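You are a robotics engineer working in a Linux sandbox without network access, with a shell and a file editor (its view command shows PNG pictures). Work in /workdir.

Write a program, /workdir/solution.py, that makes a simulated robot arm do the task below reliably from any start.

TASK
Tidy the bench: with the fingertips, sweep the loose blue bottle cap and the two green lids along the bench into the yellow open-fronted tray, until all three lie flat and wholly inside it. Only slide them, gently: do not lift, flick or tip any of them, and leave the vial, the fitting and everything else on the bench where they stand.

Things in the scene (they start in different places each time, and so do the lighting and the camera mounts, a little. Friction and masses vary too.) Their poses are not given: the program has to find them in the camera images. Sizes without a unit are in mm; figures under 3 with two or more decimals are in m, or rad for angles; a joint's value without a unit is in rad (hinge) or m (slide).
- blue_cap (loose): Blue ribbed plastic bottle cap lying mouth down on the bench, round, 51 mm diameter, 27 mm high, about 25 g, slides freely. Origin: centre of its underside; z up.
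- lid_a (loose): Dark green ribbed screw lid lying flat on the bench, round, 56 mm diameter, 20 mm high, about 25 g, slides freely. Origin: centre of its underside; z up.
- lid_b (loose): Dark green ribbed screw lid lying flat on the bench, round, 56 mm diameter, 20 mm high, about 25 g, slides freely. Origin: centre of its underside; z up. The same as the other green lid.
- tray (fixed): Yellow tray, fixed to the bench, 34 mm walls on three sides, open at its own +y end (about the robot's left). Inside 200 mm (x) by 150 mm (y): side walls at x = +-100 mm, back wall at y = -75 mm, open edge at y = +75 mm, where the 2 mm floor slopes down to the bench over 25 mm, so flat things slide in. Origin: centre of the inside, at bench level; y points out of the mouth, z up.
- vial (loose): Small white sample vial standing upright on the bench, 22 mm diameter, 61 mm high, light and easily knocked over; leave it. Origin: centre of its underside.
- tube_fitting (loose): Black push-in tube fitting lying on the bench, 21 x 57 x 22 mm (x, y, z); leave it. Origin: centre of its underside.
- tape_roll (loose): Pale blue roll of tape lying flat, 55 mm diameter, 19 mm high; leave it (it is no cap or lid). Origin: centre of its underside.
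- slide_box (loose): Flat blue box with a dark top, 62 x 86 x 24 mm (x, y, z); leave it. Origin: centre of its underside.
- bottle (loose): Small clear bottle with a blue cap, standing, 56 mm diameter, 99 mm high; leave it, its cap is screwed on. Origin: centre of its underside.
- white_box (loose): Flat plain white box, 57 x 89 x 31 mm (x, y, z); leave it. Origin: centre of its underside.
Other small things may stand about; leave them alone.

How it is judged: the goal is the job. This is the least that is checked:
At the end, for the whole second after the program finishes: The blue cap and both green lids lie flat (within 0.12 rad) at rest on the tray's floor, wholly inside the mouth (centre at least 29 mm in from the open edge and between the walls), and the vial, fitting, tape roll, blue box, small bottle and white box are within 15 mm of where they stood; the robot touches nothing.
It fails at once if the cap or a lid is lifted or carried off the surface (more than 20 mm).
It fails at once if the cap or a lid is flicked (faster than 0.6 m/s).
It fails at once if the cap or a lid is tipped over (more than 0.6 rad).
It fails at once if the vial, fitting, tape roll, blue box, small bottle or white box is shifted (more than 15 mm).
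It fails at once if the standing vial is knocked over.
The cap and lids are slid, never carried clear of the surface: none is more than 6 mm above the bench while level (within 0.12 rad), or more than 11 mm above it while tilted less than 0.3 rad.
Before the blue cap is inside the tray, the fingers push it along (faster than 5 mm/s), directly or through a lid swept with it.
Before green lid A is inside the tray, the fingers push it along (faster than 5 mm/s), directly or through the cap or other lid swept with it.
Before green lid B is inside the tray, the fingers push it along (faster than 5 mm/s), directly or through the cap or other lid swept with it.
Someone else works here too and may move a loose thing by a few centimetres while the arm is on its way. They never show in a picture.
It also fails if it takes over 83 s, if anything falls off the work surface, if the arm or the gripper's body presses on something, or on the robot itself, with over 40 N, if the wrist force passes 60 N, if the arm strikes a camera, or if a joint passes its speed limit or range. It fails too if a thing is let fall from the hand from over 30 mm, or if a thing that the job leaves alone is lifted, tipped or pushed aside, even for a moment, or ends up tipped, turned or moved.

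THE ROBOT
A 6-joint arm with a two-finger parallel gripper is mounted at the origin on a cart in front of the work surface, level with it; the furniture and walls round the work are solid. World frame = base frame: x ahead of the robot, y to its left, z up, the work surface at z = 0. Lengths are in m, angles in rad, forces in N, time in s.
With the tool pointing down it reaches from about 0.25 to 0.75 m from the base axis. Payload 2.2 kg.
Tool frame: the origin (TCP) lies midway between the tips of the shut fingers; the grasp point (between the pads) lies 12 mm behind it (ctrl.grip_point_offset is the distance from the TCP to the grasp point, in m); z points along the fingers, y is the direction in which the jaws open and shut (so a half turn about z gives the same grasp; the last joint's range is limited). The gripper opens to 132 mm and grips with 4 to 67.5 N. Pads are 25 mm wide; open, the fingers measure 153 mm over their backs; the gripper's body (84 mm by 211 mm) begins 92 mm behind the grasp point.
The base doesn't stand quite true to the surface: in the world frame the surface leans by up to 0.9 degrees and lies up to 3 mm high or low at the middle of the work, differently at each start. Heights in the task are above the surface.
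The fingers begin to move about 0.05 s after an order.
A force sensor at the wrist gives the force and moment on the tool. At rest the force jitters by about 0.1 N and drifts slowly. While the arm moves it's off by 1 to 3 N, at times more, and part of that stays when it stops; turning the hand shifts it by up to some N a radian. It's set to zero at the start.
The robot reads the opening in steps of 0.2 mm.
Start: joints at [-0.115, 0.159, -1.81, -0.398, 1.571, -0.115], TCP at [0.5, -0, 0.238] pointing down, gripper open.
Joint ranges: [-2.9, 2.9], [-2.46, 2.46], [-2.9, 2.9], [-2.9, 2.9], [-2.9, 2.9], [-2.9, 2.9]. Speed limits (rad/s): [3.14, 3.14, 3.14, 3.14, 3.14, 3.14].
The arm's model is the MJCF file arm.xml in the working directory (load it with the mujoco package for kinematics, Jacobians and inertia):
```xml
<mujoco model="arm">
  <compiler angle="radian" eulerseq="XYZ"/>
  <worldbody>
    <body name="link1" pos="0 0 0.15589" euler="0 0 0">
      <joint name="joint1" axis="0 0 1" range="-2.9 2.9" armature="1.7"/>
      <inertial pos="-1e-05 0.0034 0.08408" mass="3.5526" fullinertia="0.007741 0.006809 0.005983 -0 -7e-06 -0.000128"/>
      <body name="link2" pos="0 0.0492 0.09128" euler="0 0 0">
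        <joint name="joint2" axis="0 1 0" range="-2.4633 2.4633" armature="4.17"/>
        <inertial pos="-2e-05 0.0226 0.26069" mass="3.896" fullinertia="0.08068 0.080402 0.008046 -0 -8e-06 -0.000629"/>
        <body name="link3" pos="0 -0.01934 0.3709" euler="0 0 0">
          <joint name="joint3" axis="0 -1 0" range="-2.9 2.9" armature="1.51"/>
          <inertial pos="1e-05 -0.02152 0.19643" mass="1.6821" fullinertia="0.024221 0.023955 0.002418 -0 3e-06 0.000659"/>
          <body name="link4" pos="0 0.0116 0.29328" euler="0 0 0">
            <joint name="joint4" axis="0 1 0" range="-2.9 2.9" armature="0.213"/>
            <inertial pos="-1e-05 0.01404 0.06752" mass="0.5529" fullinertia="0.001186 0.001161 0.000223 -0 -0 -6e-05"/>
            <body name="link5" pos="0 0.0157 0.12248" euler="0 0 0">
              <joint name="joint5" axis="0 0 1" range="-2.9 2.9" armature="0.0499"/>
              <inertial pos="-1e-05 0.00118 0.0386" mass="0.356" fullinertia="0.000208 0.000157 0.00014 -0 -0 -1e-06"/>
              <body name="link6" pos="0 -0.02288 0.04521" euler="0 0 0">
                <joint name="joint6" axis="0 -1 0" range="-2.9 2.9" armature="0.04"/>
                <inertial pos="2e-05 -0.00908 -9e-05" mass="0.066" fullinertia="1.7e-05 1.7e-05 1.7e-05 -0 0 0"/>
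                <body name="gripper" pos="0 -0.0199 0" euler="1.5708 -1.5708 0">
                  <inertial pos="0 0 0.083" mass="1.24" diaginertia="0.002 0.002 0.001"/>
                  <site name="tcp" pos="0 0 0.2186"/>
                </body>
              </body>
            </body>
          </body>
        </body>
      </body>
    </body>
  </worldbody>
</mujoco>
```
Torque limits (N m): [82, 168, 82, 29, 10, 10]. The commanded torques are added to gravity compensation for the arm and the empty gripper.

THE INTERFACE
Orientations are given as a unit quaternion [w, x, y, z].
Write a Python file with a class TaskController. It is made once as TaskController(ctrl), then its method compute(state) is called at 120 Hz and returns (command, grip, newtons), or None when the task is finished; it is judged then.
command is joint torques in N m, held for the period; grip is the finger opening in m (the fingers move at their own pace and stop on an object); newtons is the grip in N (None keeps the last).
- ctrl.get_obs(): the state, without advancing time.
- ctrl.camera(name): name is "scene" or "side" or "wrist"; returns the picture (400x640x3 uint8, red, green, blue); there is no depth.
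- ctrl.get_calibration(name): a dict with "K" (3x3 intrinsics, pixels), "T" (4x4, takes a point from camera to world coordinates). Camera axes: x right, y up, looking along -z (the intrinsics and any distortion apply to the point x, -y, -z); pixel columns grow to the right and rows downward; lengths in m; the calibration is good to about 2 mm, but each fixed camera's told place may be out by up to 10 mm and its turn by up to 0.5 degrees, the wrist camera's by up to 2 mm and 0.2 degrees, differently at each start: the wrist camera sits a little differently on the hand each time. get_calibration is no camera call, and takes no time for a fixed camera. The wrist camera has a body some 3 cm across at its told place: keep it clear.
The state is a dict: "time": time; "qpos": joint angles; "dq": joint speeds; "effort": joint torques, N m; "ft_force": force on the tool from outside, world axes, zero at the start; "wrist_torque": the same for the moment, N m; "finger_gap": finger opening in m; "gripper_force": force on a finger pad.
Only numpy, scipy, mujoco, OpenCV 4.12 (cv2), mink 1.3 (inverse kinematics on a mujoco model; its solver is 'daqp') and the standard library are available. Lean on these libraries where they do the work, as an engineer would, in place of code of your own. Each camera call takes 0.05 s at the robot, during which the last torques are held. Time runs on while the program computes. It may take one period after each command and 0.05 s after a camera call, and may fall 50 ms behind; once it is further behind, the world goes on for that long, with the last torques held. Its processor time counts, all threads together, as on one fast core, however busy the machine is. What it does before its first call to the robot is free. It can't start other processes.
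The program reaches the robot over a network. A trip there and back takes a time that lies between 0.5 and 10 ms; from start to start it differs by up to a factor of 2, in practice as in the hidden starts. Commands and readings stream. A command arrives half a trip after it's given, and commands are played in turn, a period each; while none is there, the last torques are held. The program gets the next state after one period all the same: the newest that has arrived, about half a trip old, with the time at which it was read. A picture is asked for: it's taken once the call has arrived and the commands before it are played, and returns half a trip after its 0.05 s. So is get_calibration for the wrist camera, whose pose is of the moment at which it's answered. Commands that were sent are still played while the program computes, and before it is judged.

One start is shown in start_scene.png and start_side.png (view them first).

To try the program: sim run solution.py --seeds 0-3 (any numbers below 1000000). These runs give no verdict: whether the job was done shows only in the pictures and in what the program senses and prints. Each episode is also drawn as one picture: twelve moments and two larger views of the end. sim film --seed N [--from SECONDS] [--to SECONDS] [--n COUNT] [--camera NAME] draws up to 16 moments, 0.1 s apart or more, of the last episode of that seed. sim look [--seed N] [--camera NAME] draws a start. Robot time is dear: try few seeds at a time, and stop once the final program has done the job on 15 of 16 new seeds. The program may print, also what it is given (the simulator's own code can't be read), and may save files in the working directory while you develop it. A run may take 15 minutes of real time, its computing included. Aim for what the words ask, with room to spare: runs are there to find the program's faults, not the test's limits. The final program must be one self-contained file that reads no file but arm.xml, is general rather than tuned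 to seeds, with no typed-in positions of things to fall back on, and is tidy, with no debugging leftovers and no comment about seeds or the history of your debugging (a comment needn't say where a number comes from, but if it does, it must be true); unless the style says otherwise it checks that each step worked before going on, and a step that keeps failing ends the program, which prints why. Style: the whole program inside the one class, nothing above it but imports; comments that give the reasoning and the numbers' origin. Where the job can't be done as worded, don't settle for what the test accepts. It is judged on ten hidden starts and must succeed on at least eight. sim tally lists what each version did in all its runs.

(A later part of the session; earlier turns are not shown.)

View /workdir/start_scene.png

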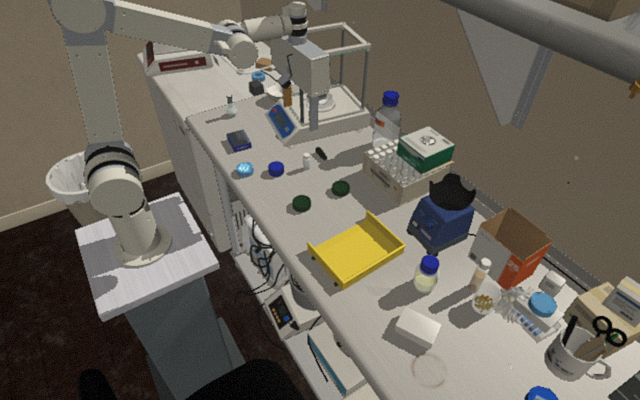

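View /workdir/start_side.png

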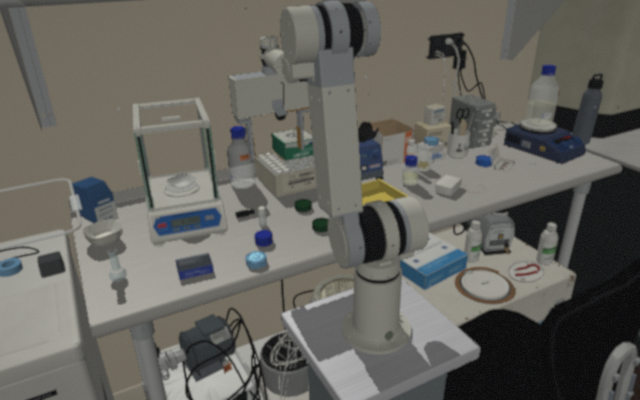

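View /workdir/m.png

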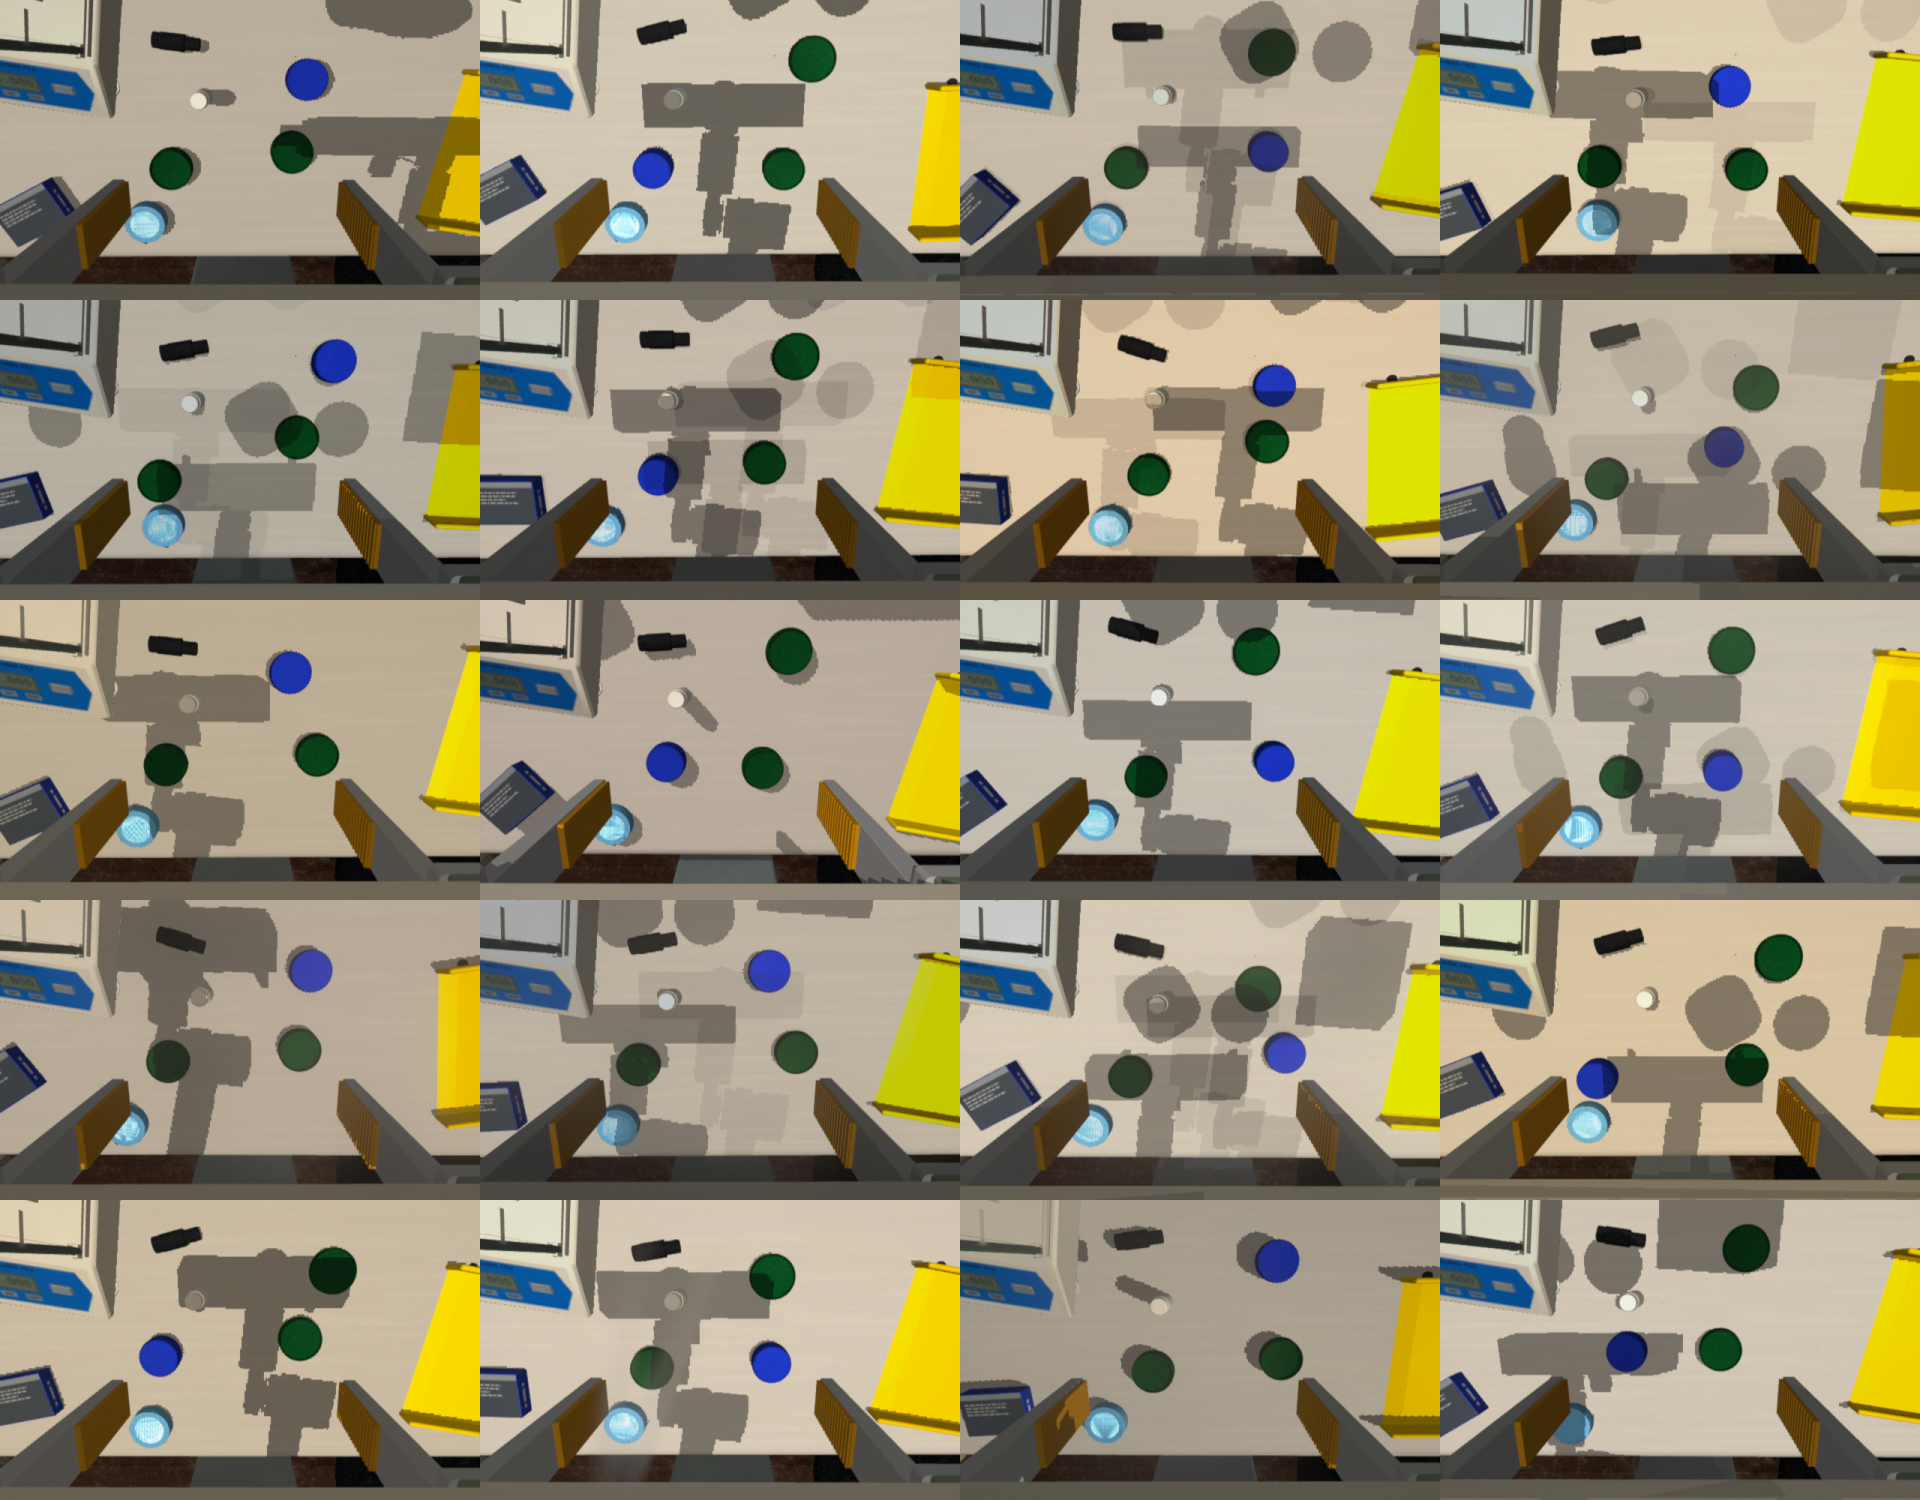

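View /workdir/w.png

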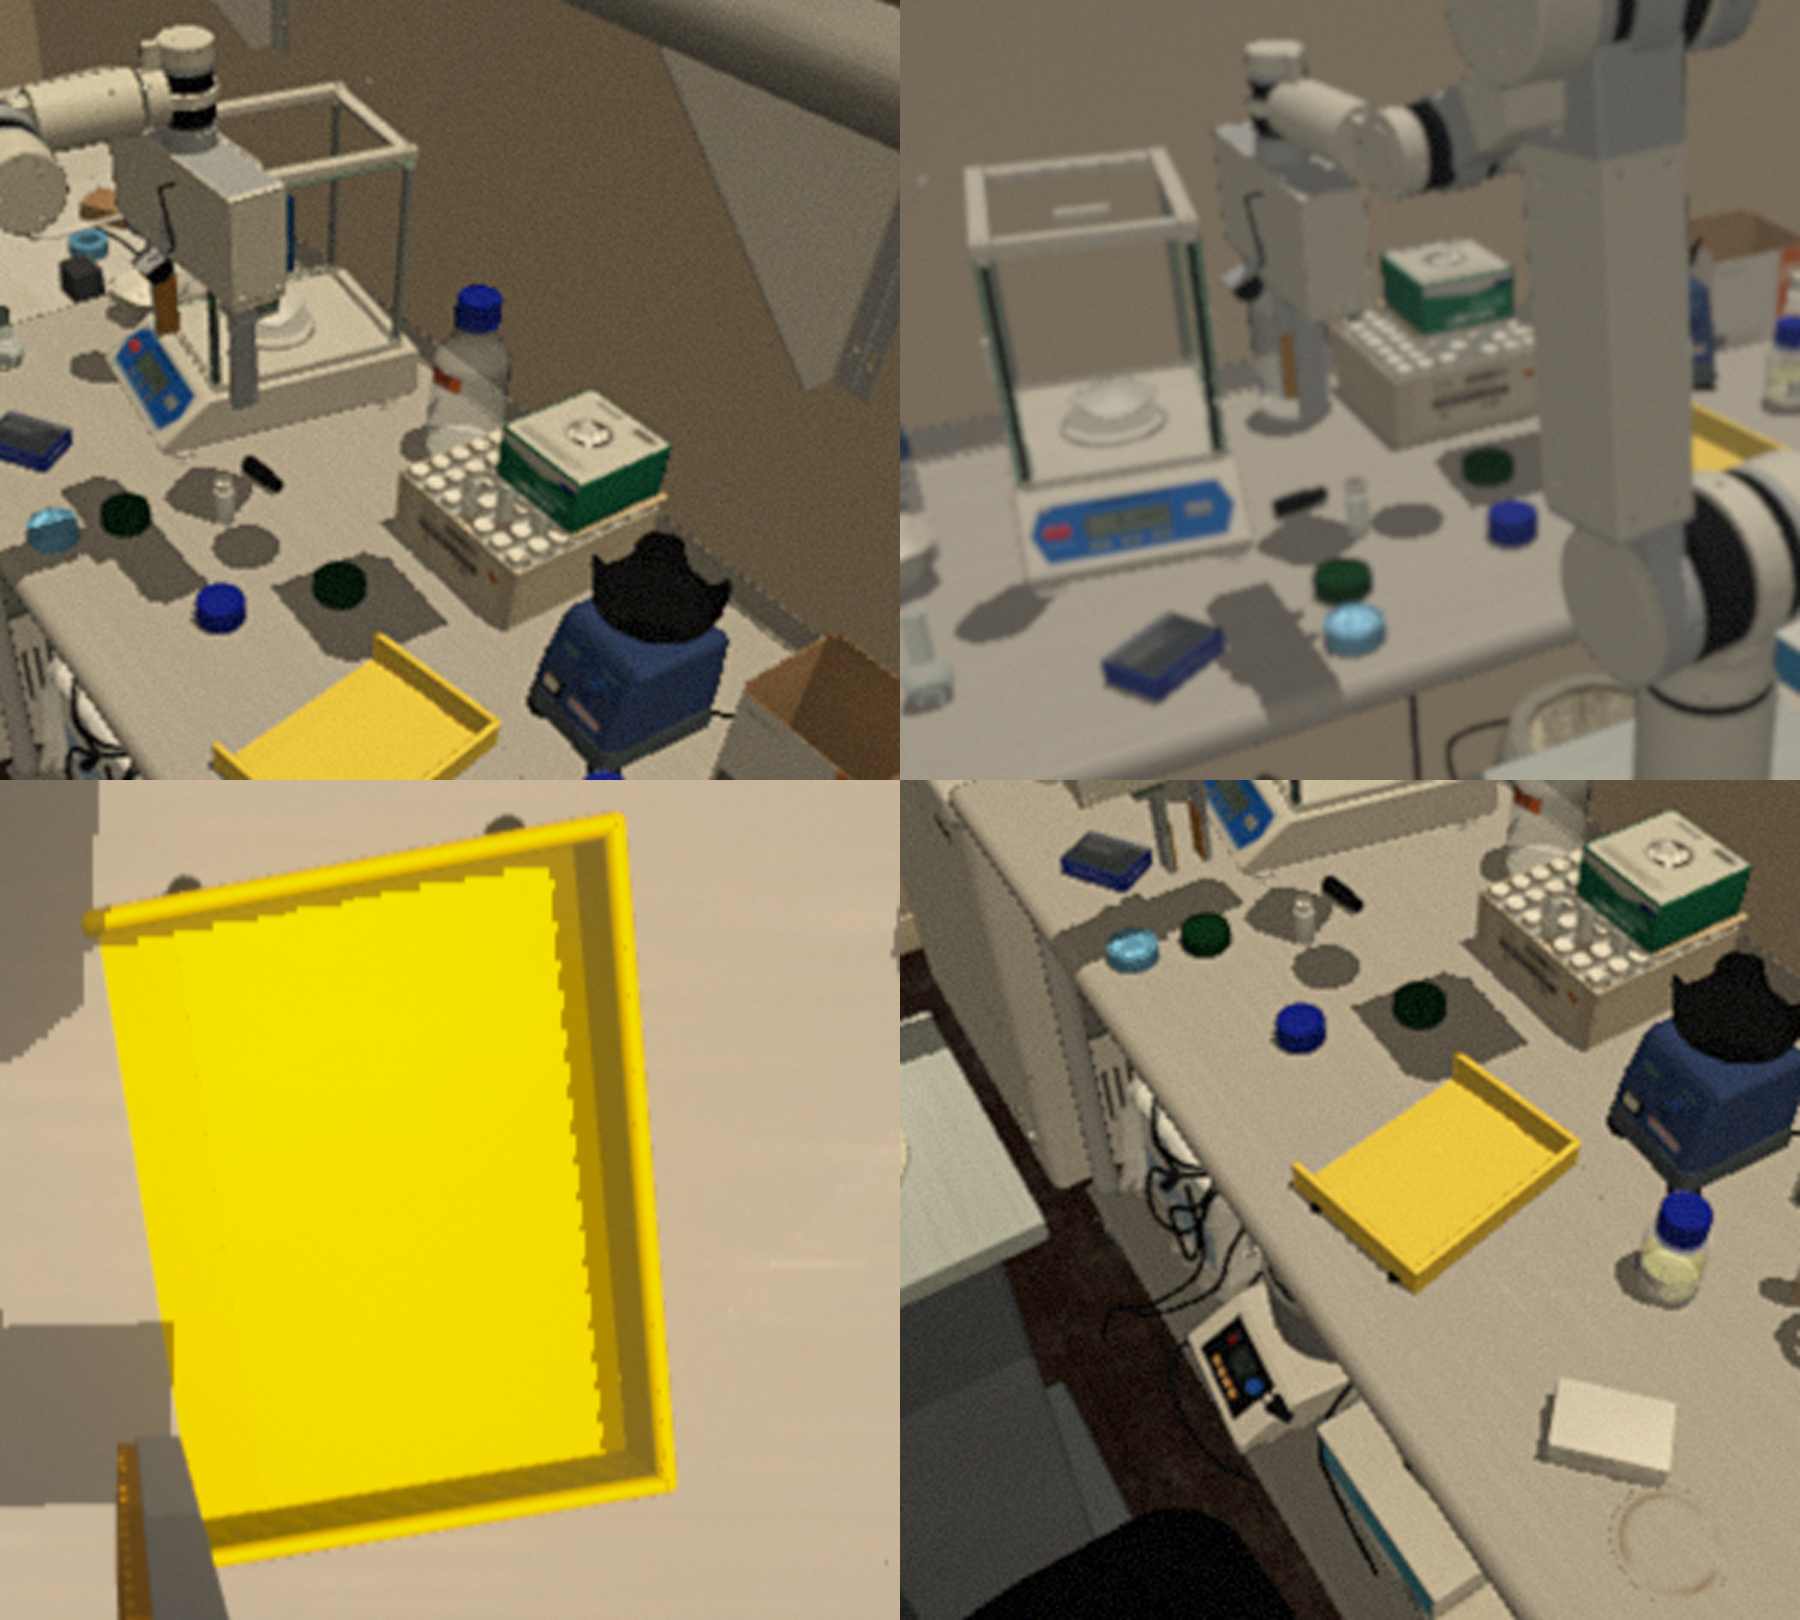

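```bash
cd /workdir; cat > g2.py <<'E'
import pickle,cv2,numpy as np
np.set_printoptions(precision=3,suppress=True)
pics,log=pickle.load(open('data/p0.pkl','rb'))
def ray(i,u,v):
    c=pics[i][2];d=np.linalg.inv(c['K'])@[u,v,1];d=c['T'][:3,:3]@(d*[1,-1,-1]);return c['T'][:3,3],d/np.linalg.norm(d)
def tri(*rs):
    A=sum(np.eye(3)-np.outer(d,d) for o,d in rs);b=sum((np.eye(3)-np.outer(d,d))@o for o,d in rs);return np.linalg.solve(A,b)
def pl(r,z): return r[0]+r[1]*(z-r[0][2])/r[1][2]
a=lambda x,y:ray(0,230+x/3,y/3); b=lambda x,y:ray(7,110+(x-900)/3,40+y/3); c=lambda x,y:ray(4,300+x/3,20+(y-780)/3)
print('cage back top',tri(a(412,150),b(1165,152)))
print('cage front bottom',tri(a(217,380),b(1218,452)))
print('cage front top',tri(a(217,178),b(1195,218)))
print('base front corner',pl(a(168,452),0),pl(b(1250,545),0))
print('rack corners',pl(a(510,625),0),pl(a(400,525),0),tri(a(400,478),b(1400,385)))
print('green box',tri(a(503,432),b(1425,285)))
print('vortex foot',pl(a(535,710),0),pl(a(600,770),0))
P=[pl(c(*p),.034) for p in [(85,915),(622,815),(676,1488)]];print(P,np.linalg.norm(P[0]-P[1]),np.linalg.norm(P[2]-P[1]))
print(pl(c(103,945),0),pl(c(178,935),0.002),pl(c(200,1500),0))
print('vial top',tri(ray(2,1518*1920/1882-1280,134*1920/1882),ray(4,652*1920/1882-640,480*1920/1882-400)))
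print('bench edge',pl(ray(2,320,342),0))
V=[]
for i,(u,v) in [(2,(268,136)),(3,(348,91)),(4,(28,90)),(6,(187,94)),(9,(128,100))]:
    V.append(cv2.resize(np.pad(pics[i][1],((60,60),(60,60),(0,0)))[v:v+120,u:u+120,::-1],None,fx=3,fy=3,interpolation=cv2.INTER_CUBIC))
cv2.imwrite('w.png',np.hstack(V))
E
python g2.py
```

View /workdir/w.png

```text
cage back top [0.821 0.112 0.318]
cage front bottom [0.598 0.155 0.09 ]
cage front top [0.607 0.149 0.325]
base front corner [0.546 0.185 0.   ] [0.55  0.144 0.   ]
rack corners [ 0.698 -0.252  0.   ] [ 0.696 -0.068  0.   ] [ 0.685 -0.075  0.068]
green box [ 0.758 -0.142  0.143]
vortex foot [ 0.646 -0.351  0.   ] [ 0.648 -0.437  0.   ]
[array([ 0.558, -0.208,  0.034]), array([ 0.586, -0.36 ,  0.034]), array([ 0.382, -0.399,  0.034])] 0.15497564765613064 0.20759526296298453
[ 0.551 -0.213  0.   ] [ 0.554 -0.237  0.002] [ 0.363 -0.248  0.   ]
vial top [0.538 0.043 0.058]
bench edge [0.306 0.002 0.   ]
```

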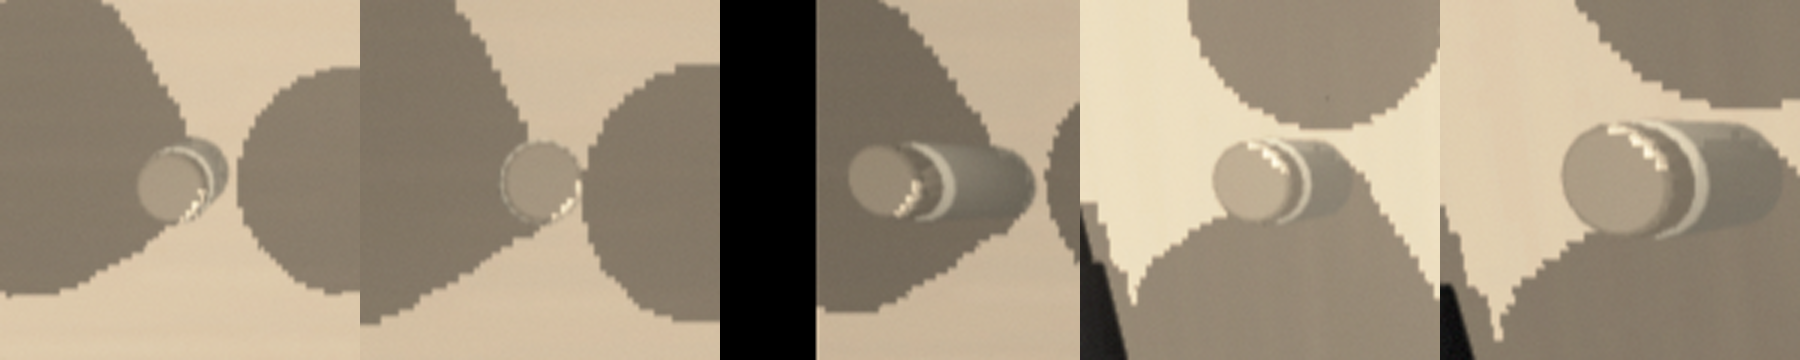

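```bash
cd /workdir; cat >> g2.py <<'E'
print('post',tri(ray(2,108,70),ray(6,107,252)), 'base corner',tri(ray(2,147,153),ray(6,222,226)), tri(ray(2,147,153),ray(3,208,112)))
cv2.imwrite('w.png',np.hstack([cv2.resize(pics[2][1][0:200,0:250,::-1],None,fx=3,fy=3),cv2.resize(pics[6][1][180:380,0:250,::-1],None,fx=3,fy=3)]))
E
python g2.py | tail -1
cat > per.py <<'E'
import pickle,cv2,numpy as np,time
pics,log=pickle.load(open('data/p0.pkl','rb'))
V=[(p[1],p[2]) for p in pics if p[0]=='wrist']
V+=[(cv2.imread(f'pics/look_{i}.png')[...,::-1].copy(),pics[2][2]) for i in range(9,31)]
def warp(img,c,z,x0=.28,y0=-.3,nx=420,ny=560,res=.001):
    P=c['K']@np.diag([1,-1,-1])@np.linalg.inv(c['T'])[:3]
    H=P@np.array([[0,res,x0],[res,0,y0],[0,0,z],[0,0,1]])
    return cv2.warpPerspective(img,H,(ny,nx),flags=cv2.INTER_LINEAR|cv2.WARP_INVERSE_MAP,borderMode=cv2.BORDER_REPLICATE)
out=[];out2=[]
for im,c in V:
    t=time.time()
    f=cv2.GaussianBlur(im,(0,0),.8).astype(np.float32)+4
    w=warp(np.log(f.sum(2)),c,.06)
    gx=cv2.Sobel(w,-1,1,0)/8;gy=cv2.Sobel(w,-1,0,1)/8
    m=gx*gx+gy*gy+.006**2
    a=(gx*gx-gy*gy)/m;b=2*gx*gy/m
    yy,xx=np.mgrid[-13:14,-13:14];r=np.hypot(xx,yy);th=np.arctan2(yy,xx);ring=np.exp(-.5*((r-10)/.8)**2);ring/=ring.sum()
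    s=cv2.filter2D(a,-1,ring*np.cos(2*th))+cv2.filter2D(b,-1,ring*np.sin(2*th))
    i,j=np.unravel_index(s.argmax(),s.shape);s1=s.max();s2=s.copy();cv2.circle(s2,(int(j),int(i)),15,0,-1);i2,j2=np.unravel_index(s2.argmax(),s.shape)
    L=np.log(f);ch=L-L.mean(2,keepdims=True)
    hsv=cv2.cvtColor(im,cv2.COLOR_RGB2HSV);pale=(hsv[...,1]<90)&(hsv[...,2]>90)
    ref=np.median(ch[pale][::7],0);br=np.percentile(L.mean(2)[pale][::7],70)
    dc=np.linalg.norm(ch-ref,axis=2);dl=L.mean(2)-br
    print(f'{s1:.2f} {.28+i/1e3:.3f} {-.3+j/1e3:.3f} | {s2.max():.2f} {.28+i2/1e3:.3f} {-.3+j2/1e3:.3f}  {time.time()-t:.3f}',ref.round(2))
    o=np.zeros_like(im);o[...,2]=np.clip(dc/.3*255,0,255);o[...,1]=np.clip(-dl/1.5*255,0,255)*(dl<-.95);o[...,0]=255*(dc>.17)
    out.append(cv2.resize(o,None,fx=.6,fy=.6,interpolation=cv2.INTER_AREA))
    wb=np.clip(f/np.exp(ref),0,255).astype(np.uint8);h=cv2.cvtColor(wb,cv2.COLOR_RGB2HSV)
    o=im[...,::-1].copy()
    o[cv2.inRange(h,(45,55,8),(90,255,255))>0]=(0,255,0);o[cv2.inRange(h,(110,95,25),(130,255,255))>0]=(255,0,255);o[cv2.inRange(h,(18,150,50),(38,255,255))>0]=(0,0,255)
    out2.append(cv2.resize(o,None,fx=.6,fy=.6,interpolation=cv2.INTER_AREA))
cv2.imwrite('m.png',np.vstack([np.hstack(out[i:i+5]) for i in range(0,30,5)]))
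cv2.imwrite('m2.png',np.vstack([np.hstack(out2[i:i+5]) for i in range(0,30,5)]))
E
python per.py
```

View /workdir/m.png

View /workdir/m2.png

```text
post [0.592 0.155 0.096] base corner [0.522 0.155 0.039] [0.52  0.162 0.024]
0.63 0.537 0.045 | 0.54 0.601 0.089  0.104 [ 0.11  0.02 -0.13]
0.61 0.536 0.048 | 0.52 0.331 -0.057  0.078 [ 0.12  0.02 -0.14]
0.86 0.536 0.045 | 0.63 0.327 -0.190  0.071 [ 0.12  0.02 -0.14]
0.56 0.591 0.054 | 0.54 0.315 -0.191  0.072 [ 0.1   0.03 -0.12]
0.70 0.538 0.045 | 0.46 0.407 0.191  0.074 [ 0.09  0.03 -0.11]
0.71 0.537 0.045 | 0.48 0.574 0.187  0.076 [ 0.11  0.02 -0.13]
0.46 0.325 -0.174 | 0.41 0.506 -0.074  0.080 [ 0.11  0.02 -0.13]
0.49 0.457 -0.083 | 0.39 0.336 -0.038  0.071 [ 0.11  0.02 -0.13]
0.84 0.539 0.046 | 0.62 0.312 0.073  0.070 [ 0.06  0.01 -0.07]
0.63 0.537 0.045 | 0.57 0.331 -0.076  0.070 [ 0.11  0.02 -0.13]
0.76 0.540 0.047 | 0.57 0.544 0.014  0.070 [ 0.08  0.01 -0.09]
0.84 0.541 0.052 | 0.55 0.318 0.072  0.074 [ 0.07  0.02 -0.09]
0.65 0.544 0.043 | 0.57 0.614 0.047  0.069 [ 0.07  0.01 -0.09]
0.77 0.543 0.050 | 0.54 0.337 -0.072  0.073 [ 0.1   0.02 -0.12]
0.70 0.537 0.056 | 0.59 0.331 -0.076  0.067 [ 0.05  0.01 -0.07]
0.73 0.541 0.059 | 0.59 0.315 0.072  0.066 [ 0.07  0.01 -0.08]
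0.67 0.545 0.051 | 0.58 0.315 -0.111  0.065 [ 0.13  0.02 -0.15]
0.69 0.544 0.044 | 0.53 0.607 0.086  0.066 [ 0.07  0.02 -0.09]
0.84 0.537 0.058 | 0.56 0.332 -0.074  0.069 [ 0.1   0.02 -0.13]
0.73 0.543 0.050 | 0.54 0.377 0.141  0.067 [ 0.08  0.   -0.08]
0.83 0.544 0.045 | 0.56 0.320 -0.111  0.067 [ 0.05  0.01 -0.06]
0.87 0.546 0.046 | 0.57 0.333 -0.076  0.066 [ 0.05  0.01 -0.07]
0.72 0.545 0.044 | 0.55 0.315 0.071  0.066 [ 0.09  0.01 -0.1 ]
0.84 0.540 0.059 | 0.54 0.316 -0.253  0.063 [ 0.07  0.01 -0.08]
0.78 0.537 0.047 | 0.58 0.594 0.046  0.064 [ 0.07  0.02 -0.09]
0.78 0.542 0.039 | 0.57 0.319 -0.078  0.065 [ 0.13  0.03 -0.16]
0.73 0.542 0.051 | 0.52 0.306 -0.081  0.066 [ 0.1   0.02 -0.12]
0.86 0.541 0.052 | 0.69 0.593 0.086  0.069 [ 0.08  0.01 -0.09]
0.78 0.535 0.044 | 0.56 0.605 0.082  0.066 [ 0.07  0.02 -0.09]
0.76 0.539 0.058 | 0.61 0.354 0.167  0.066 [ 0.07  0.01 -0.08]
```

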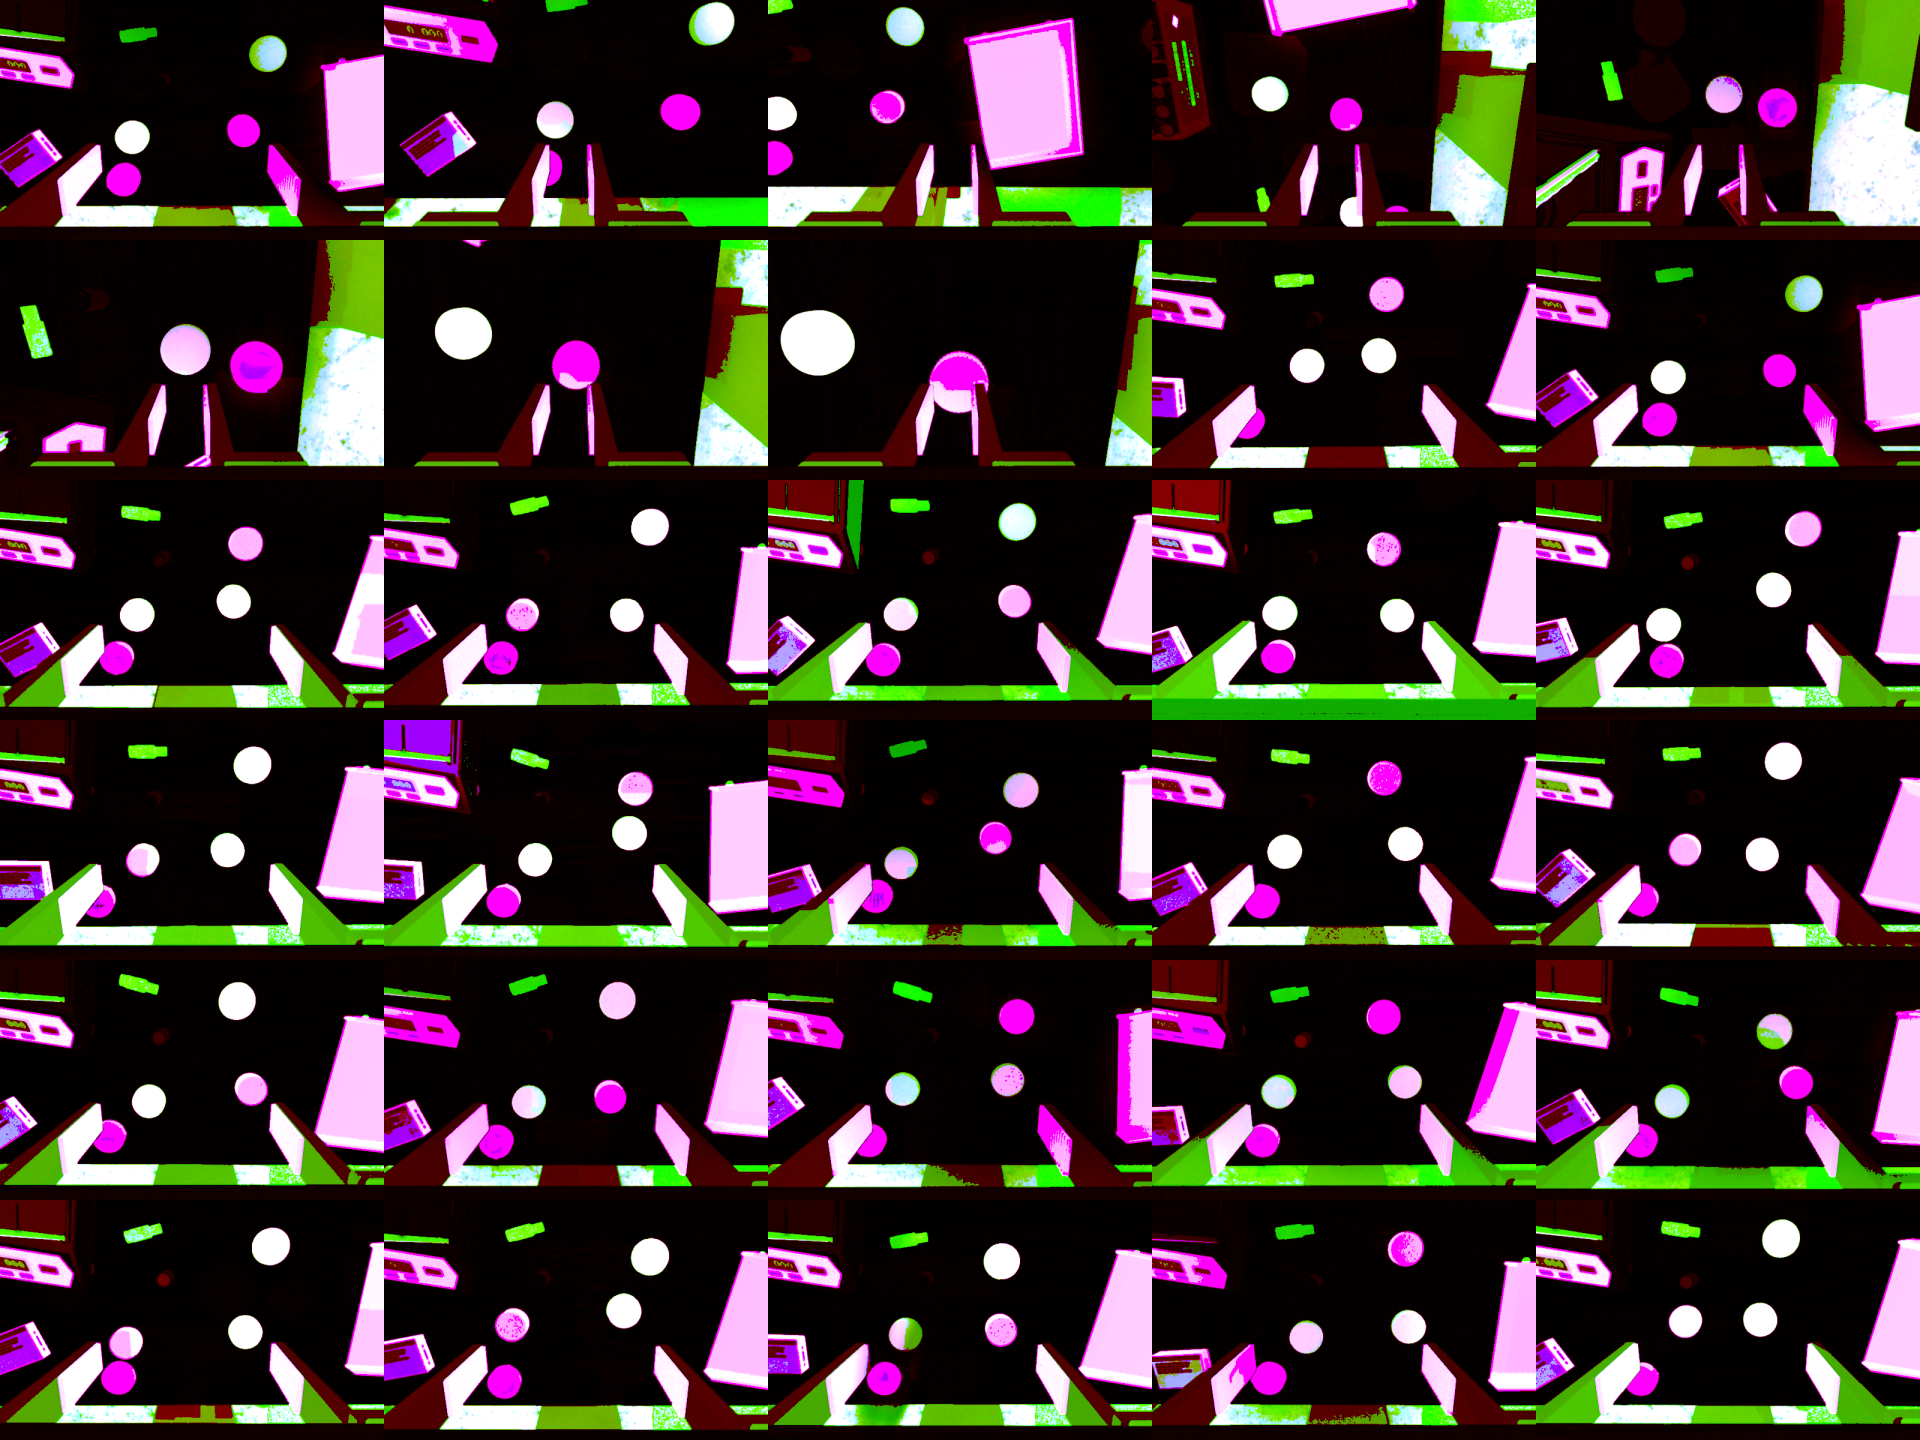

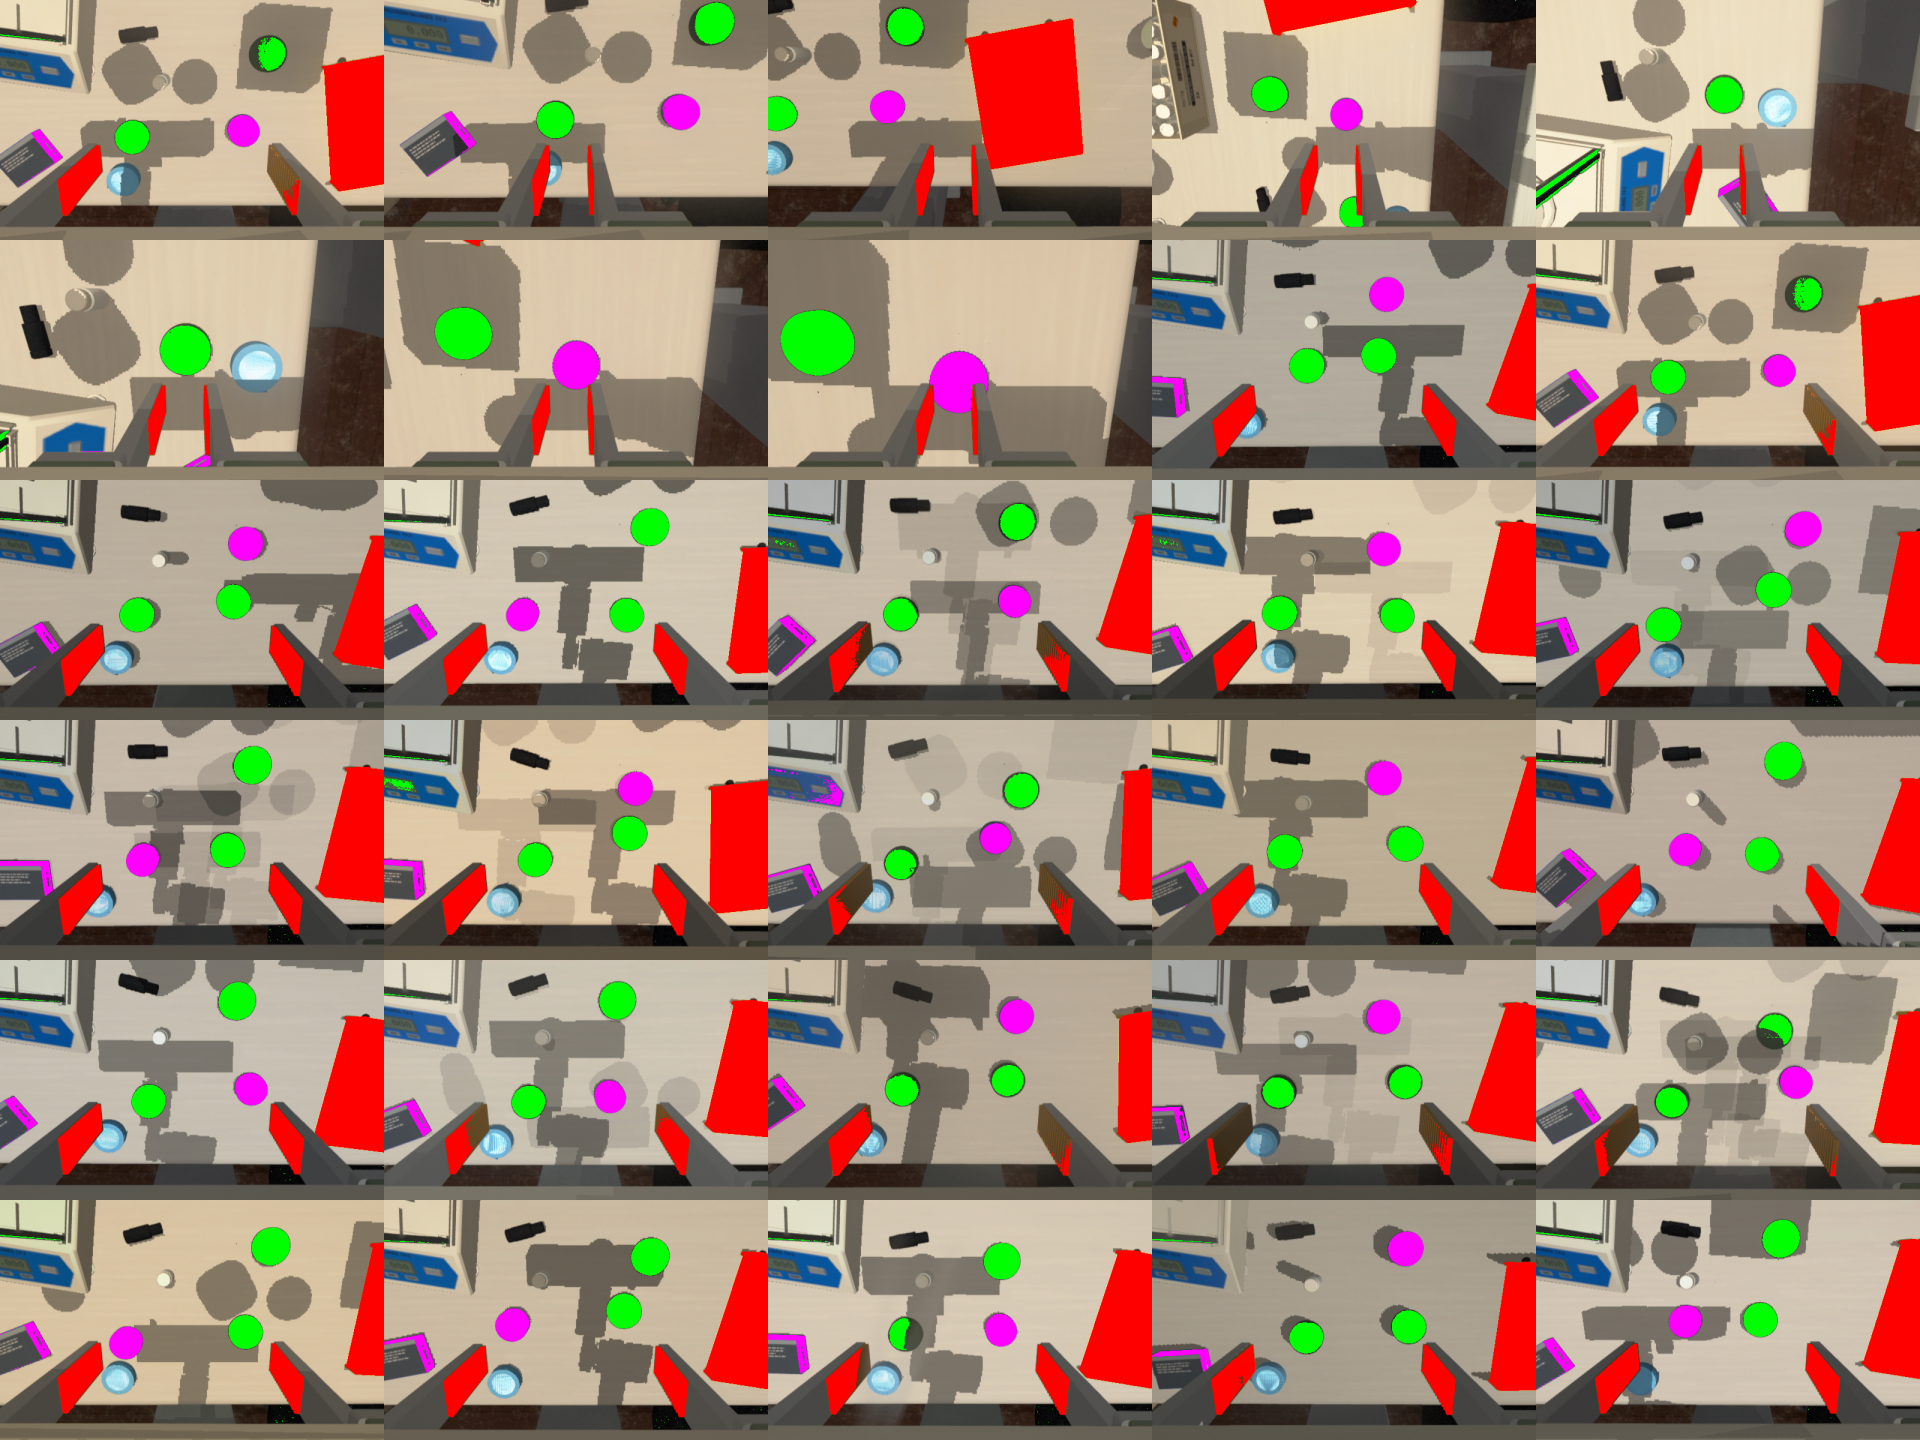

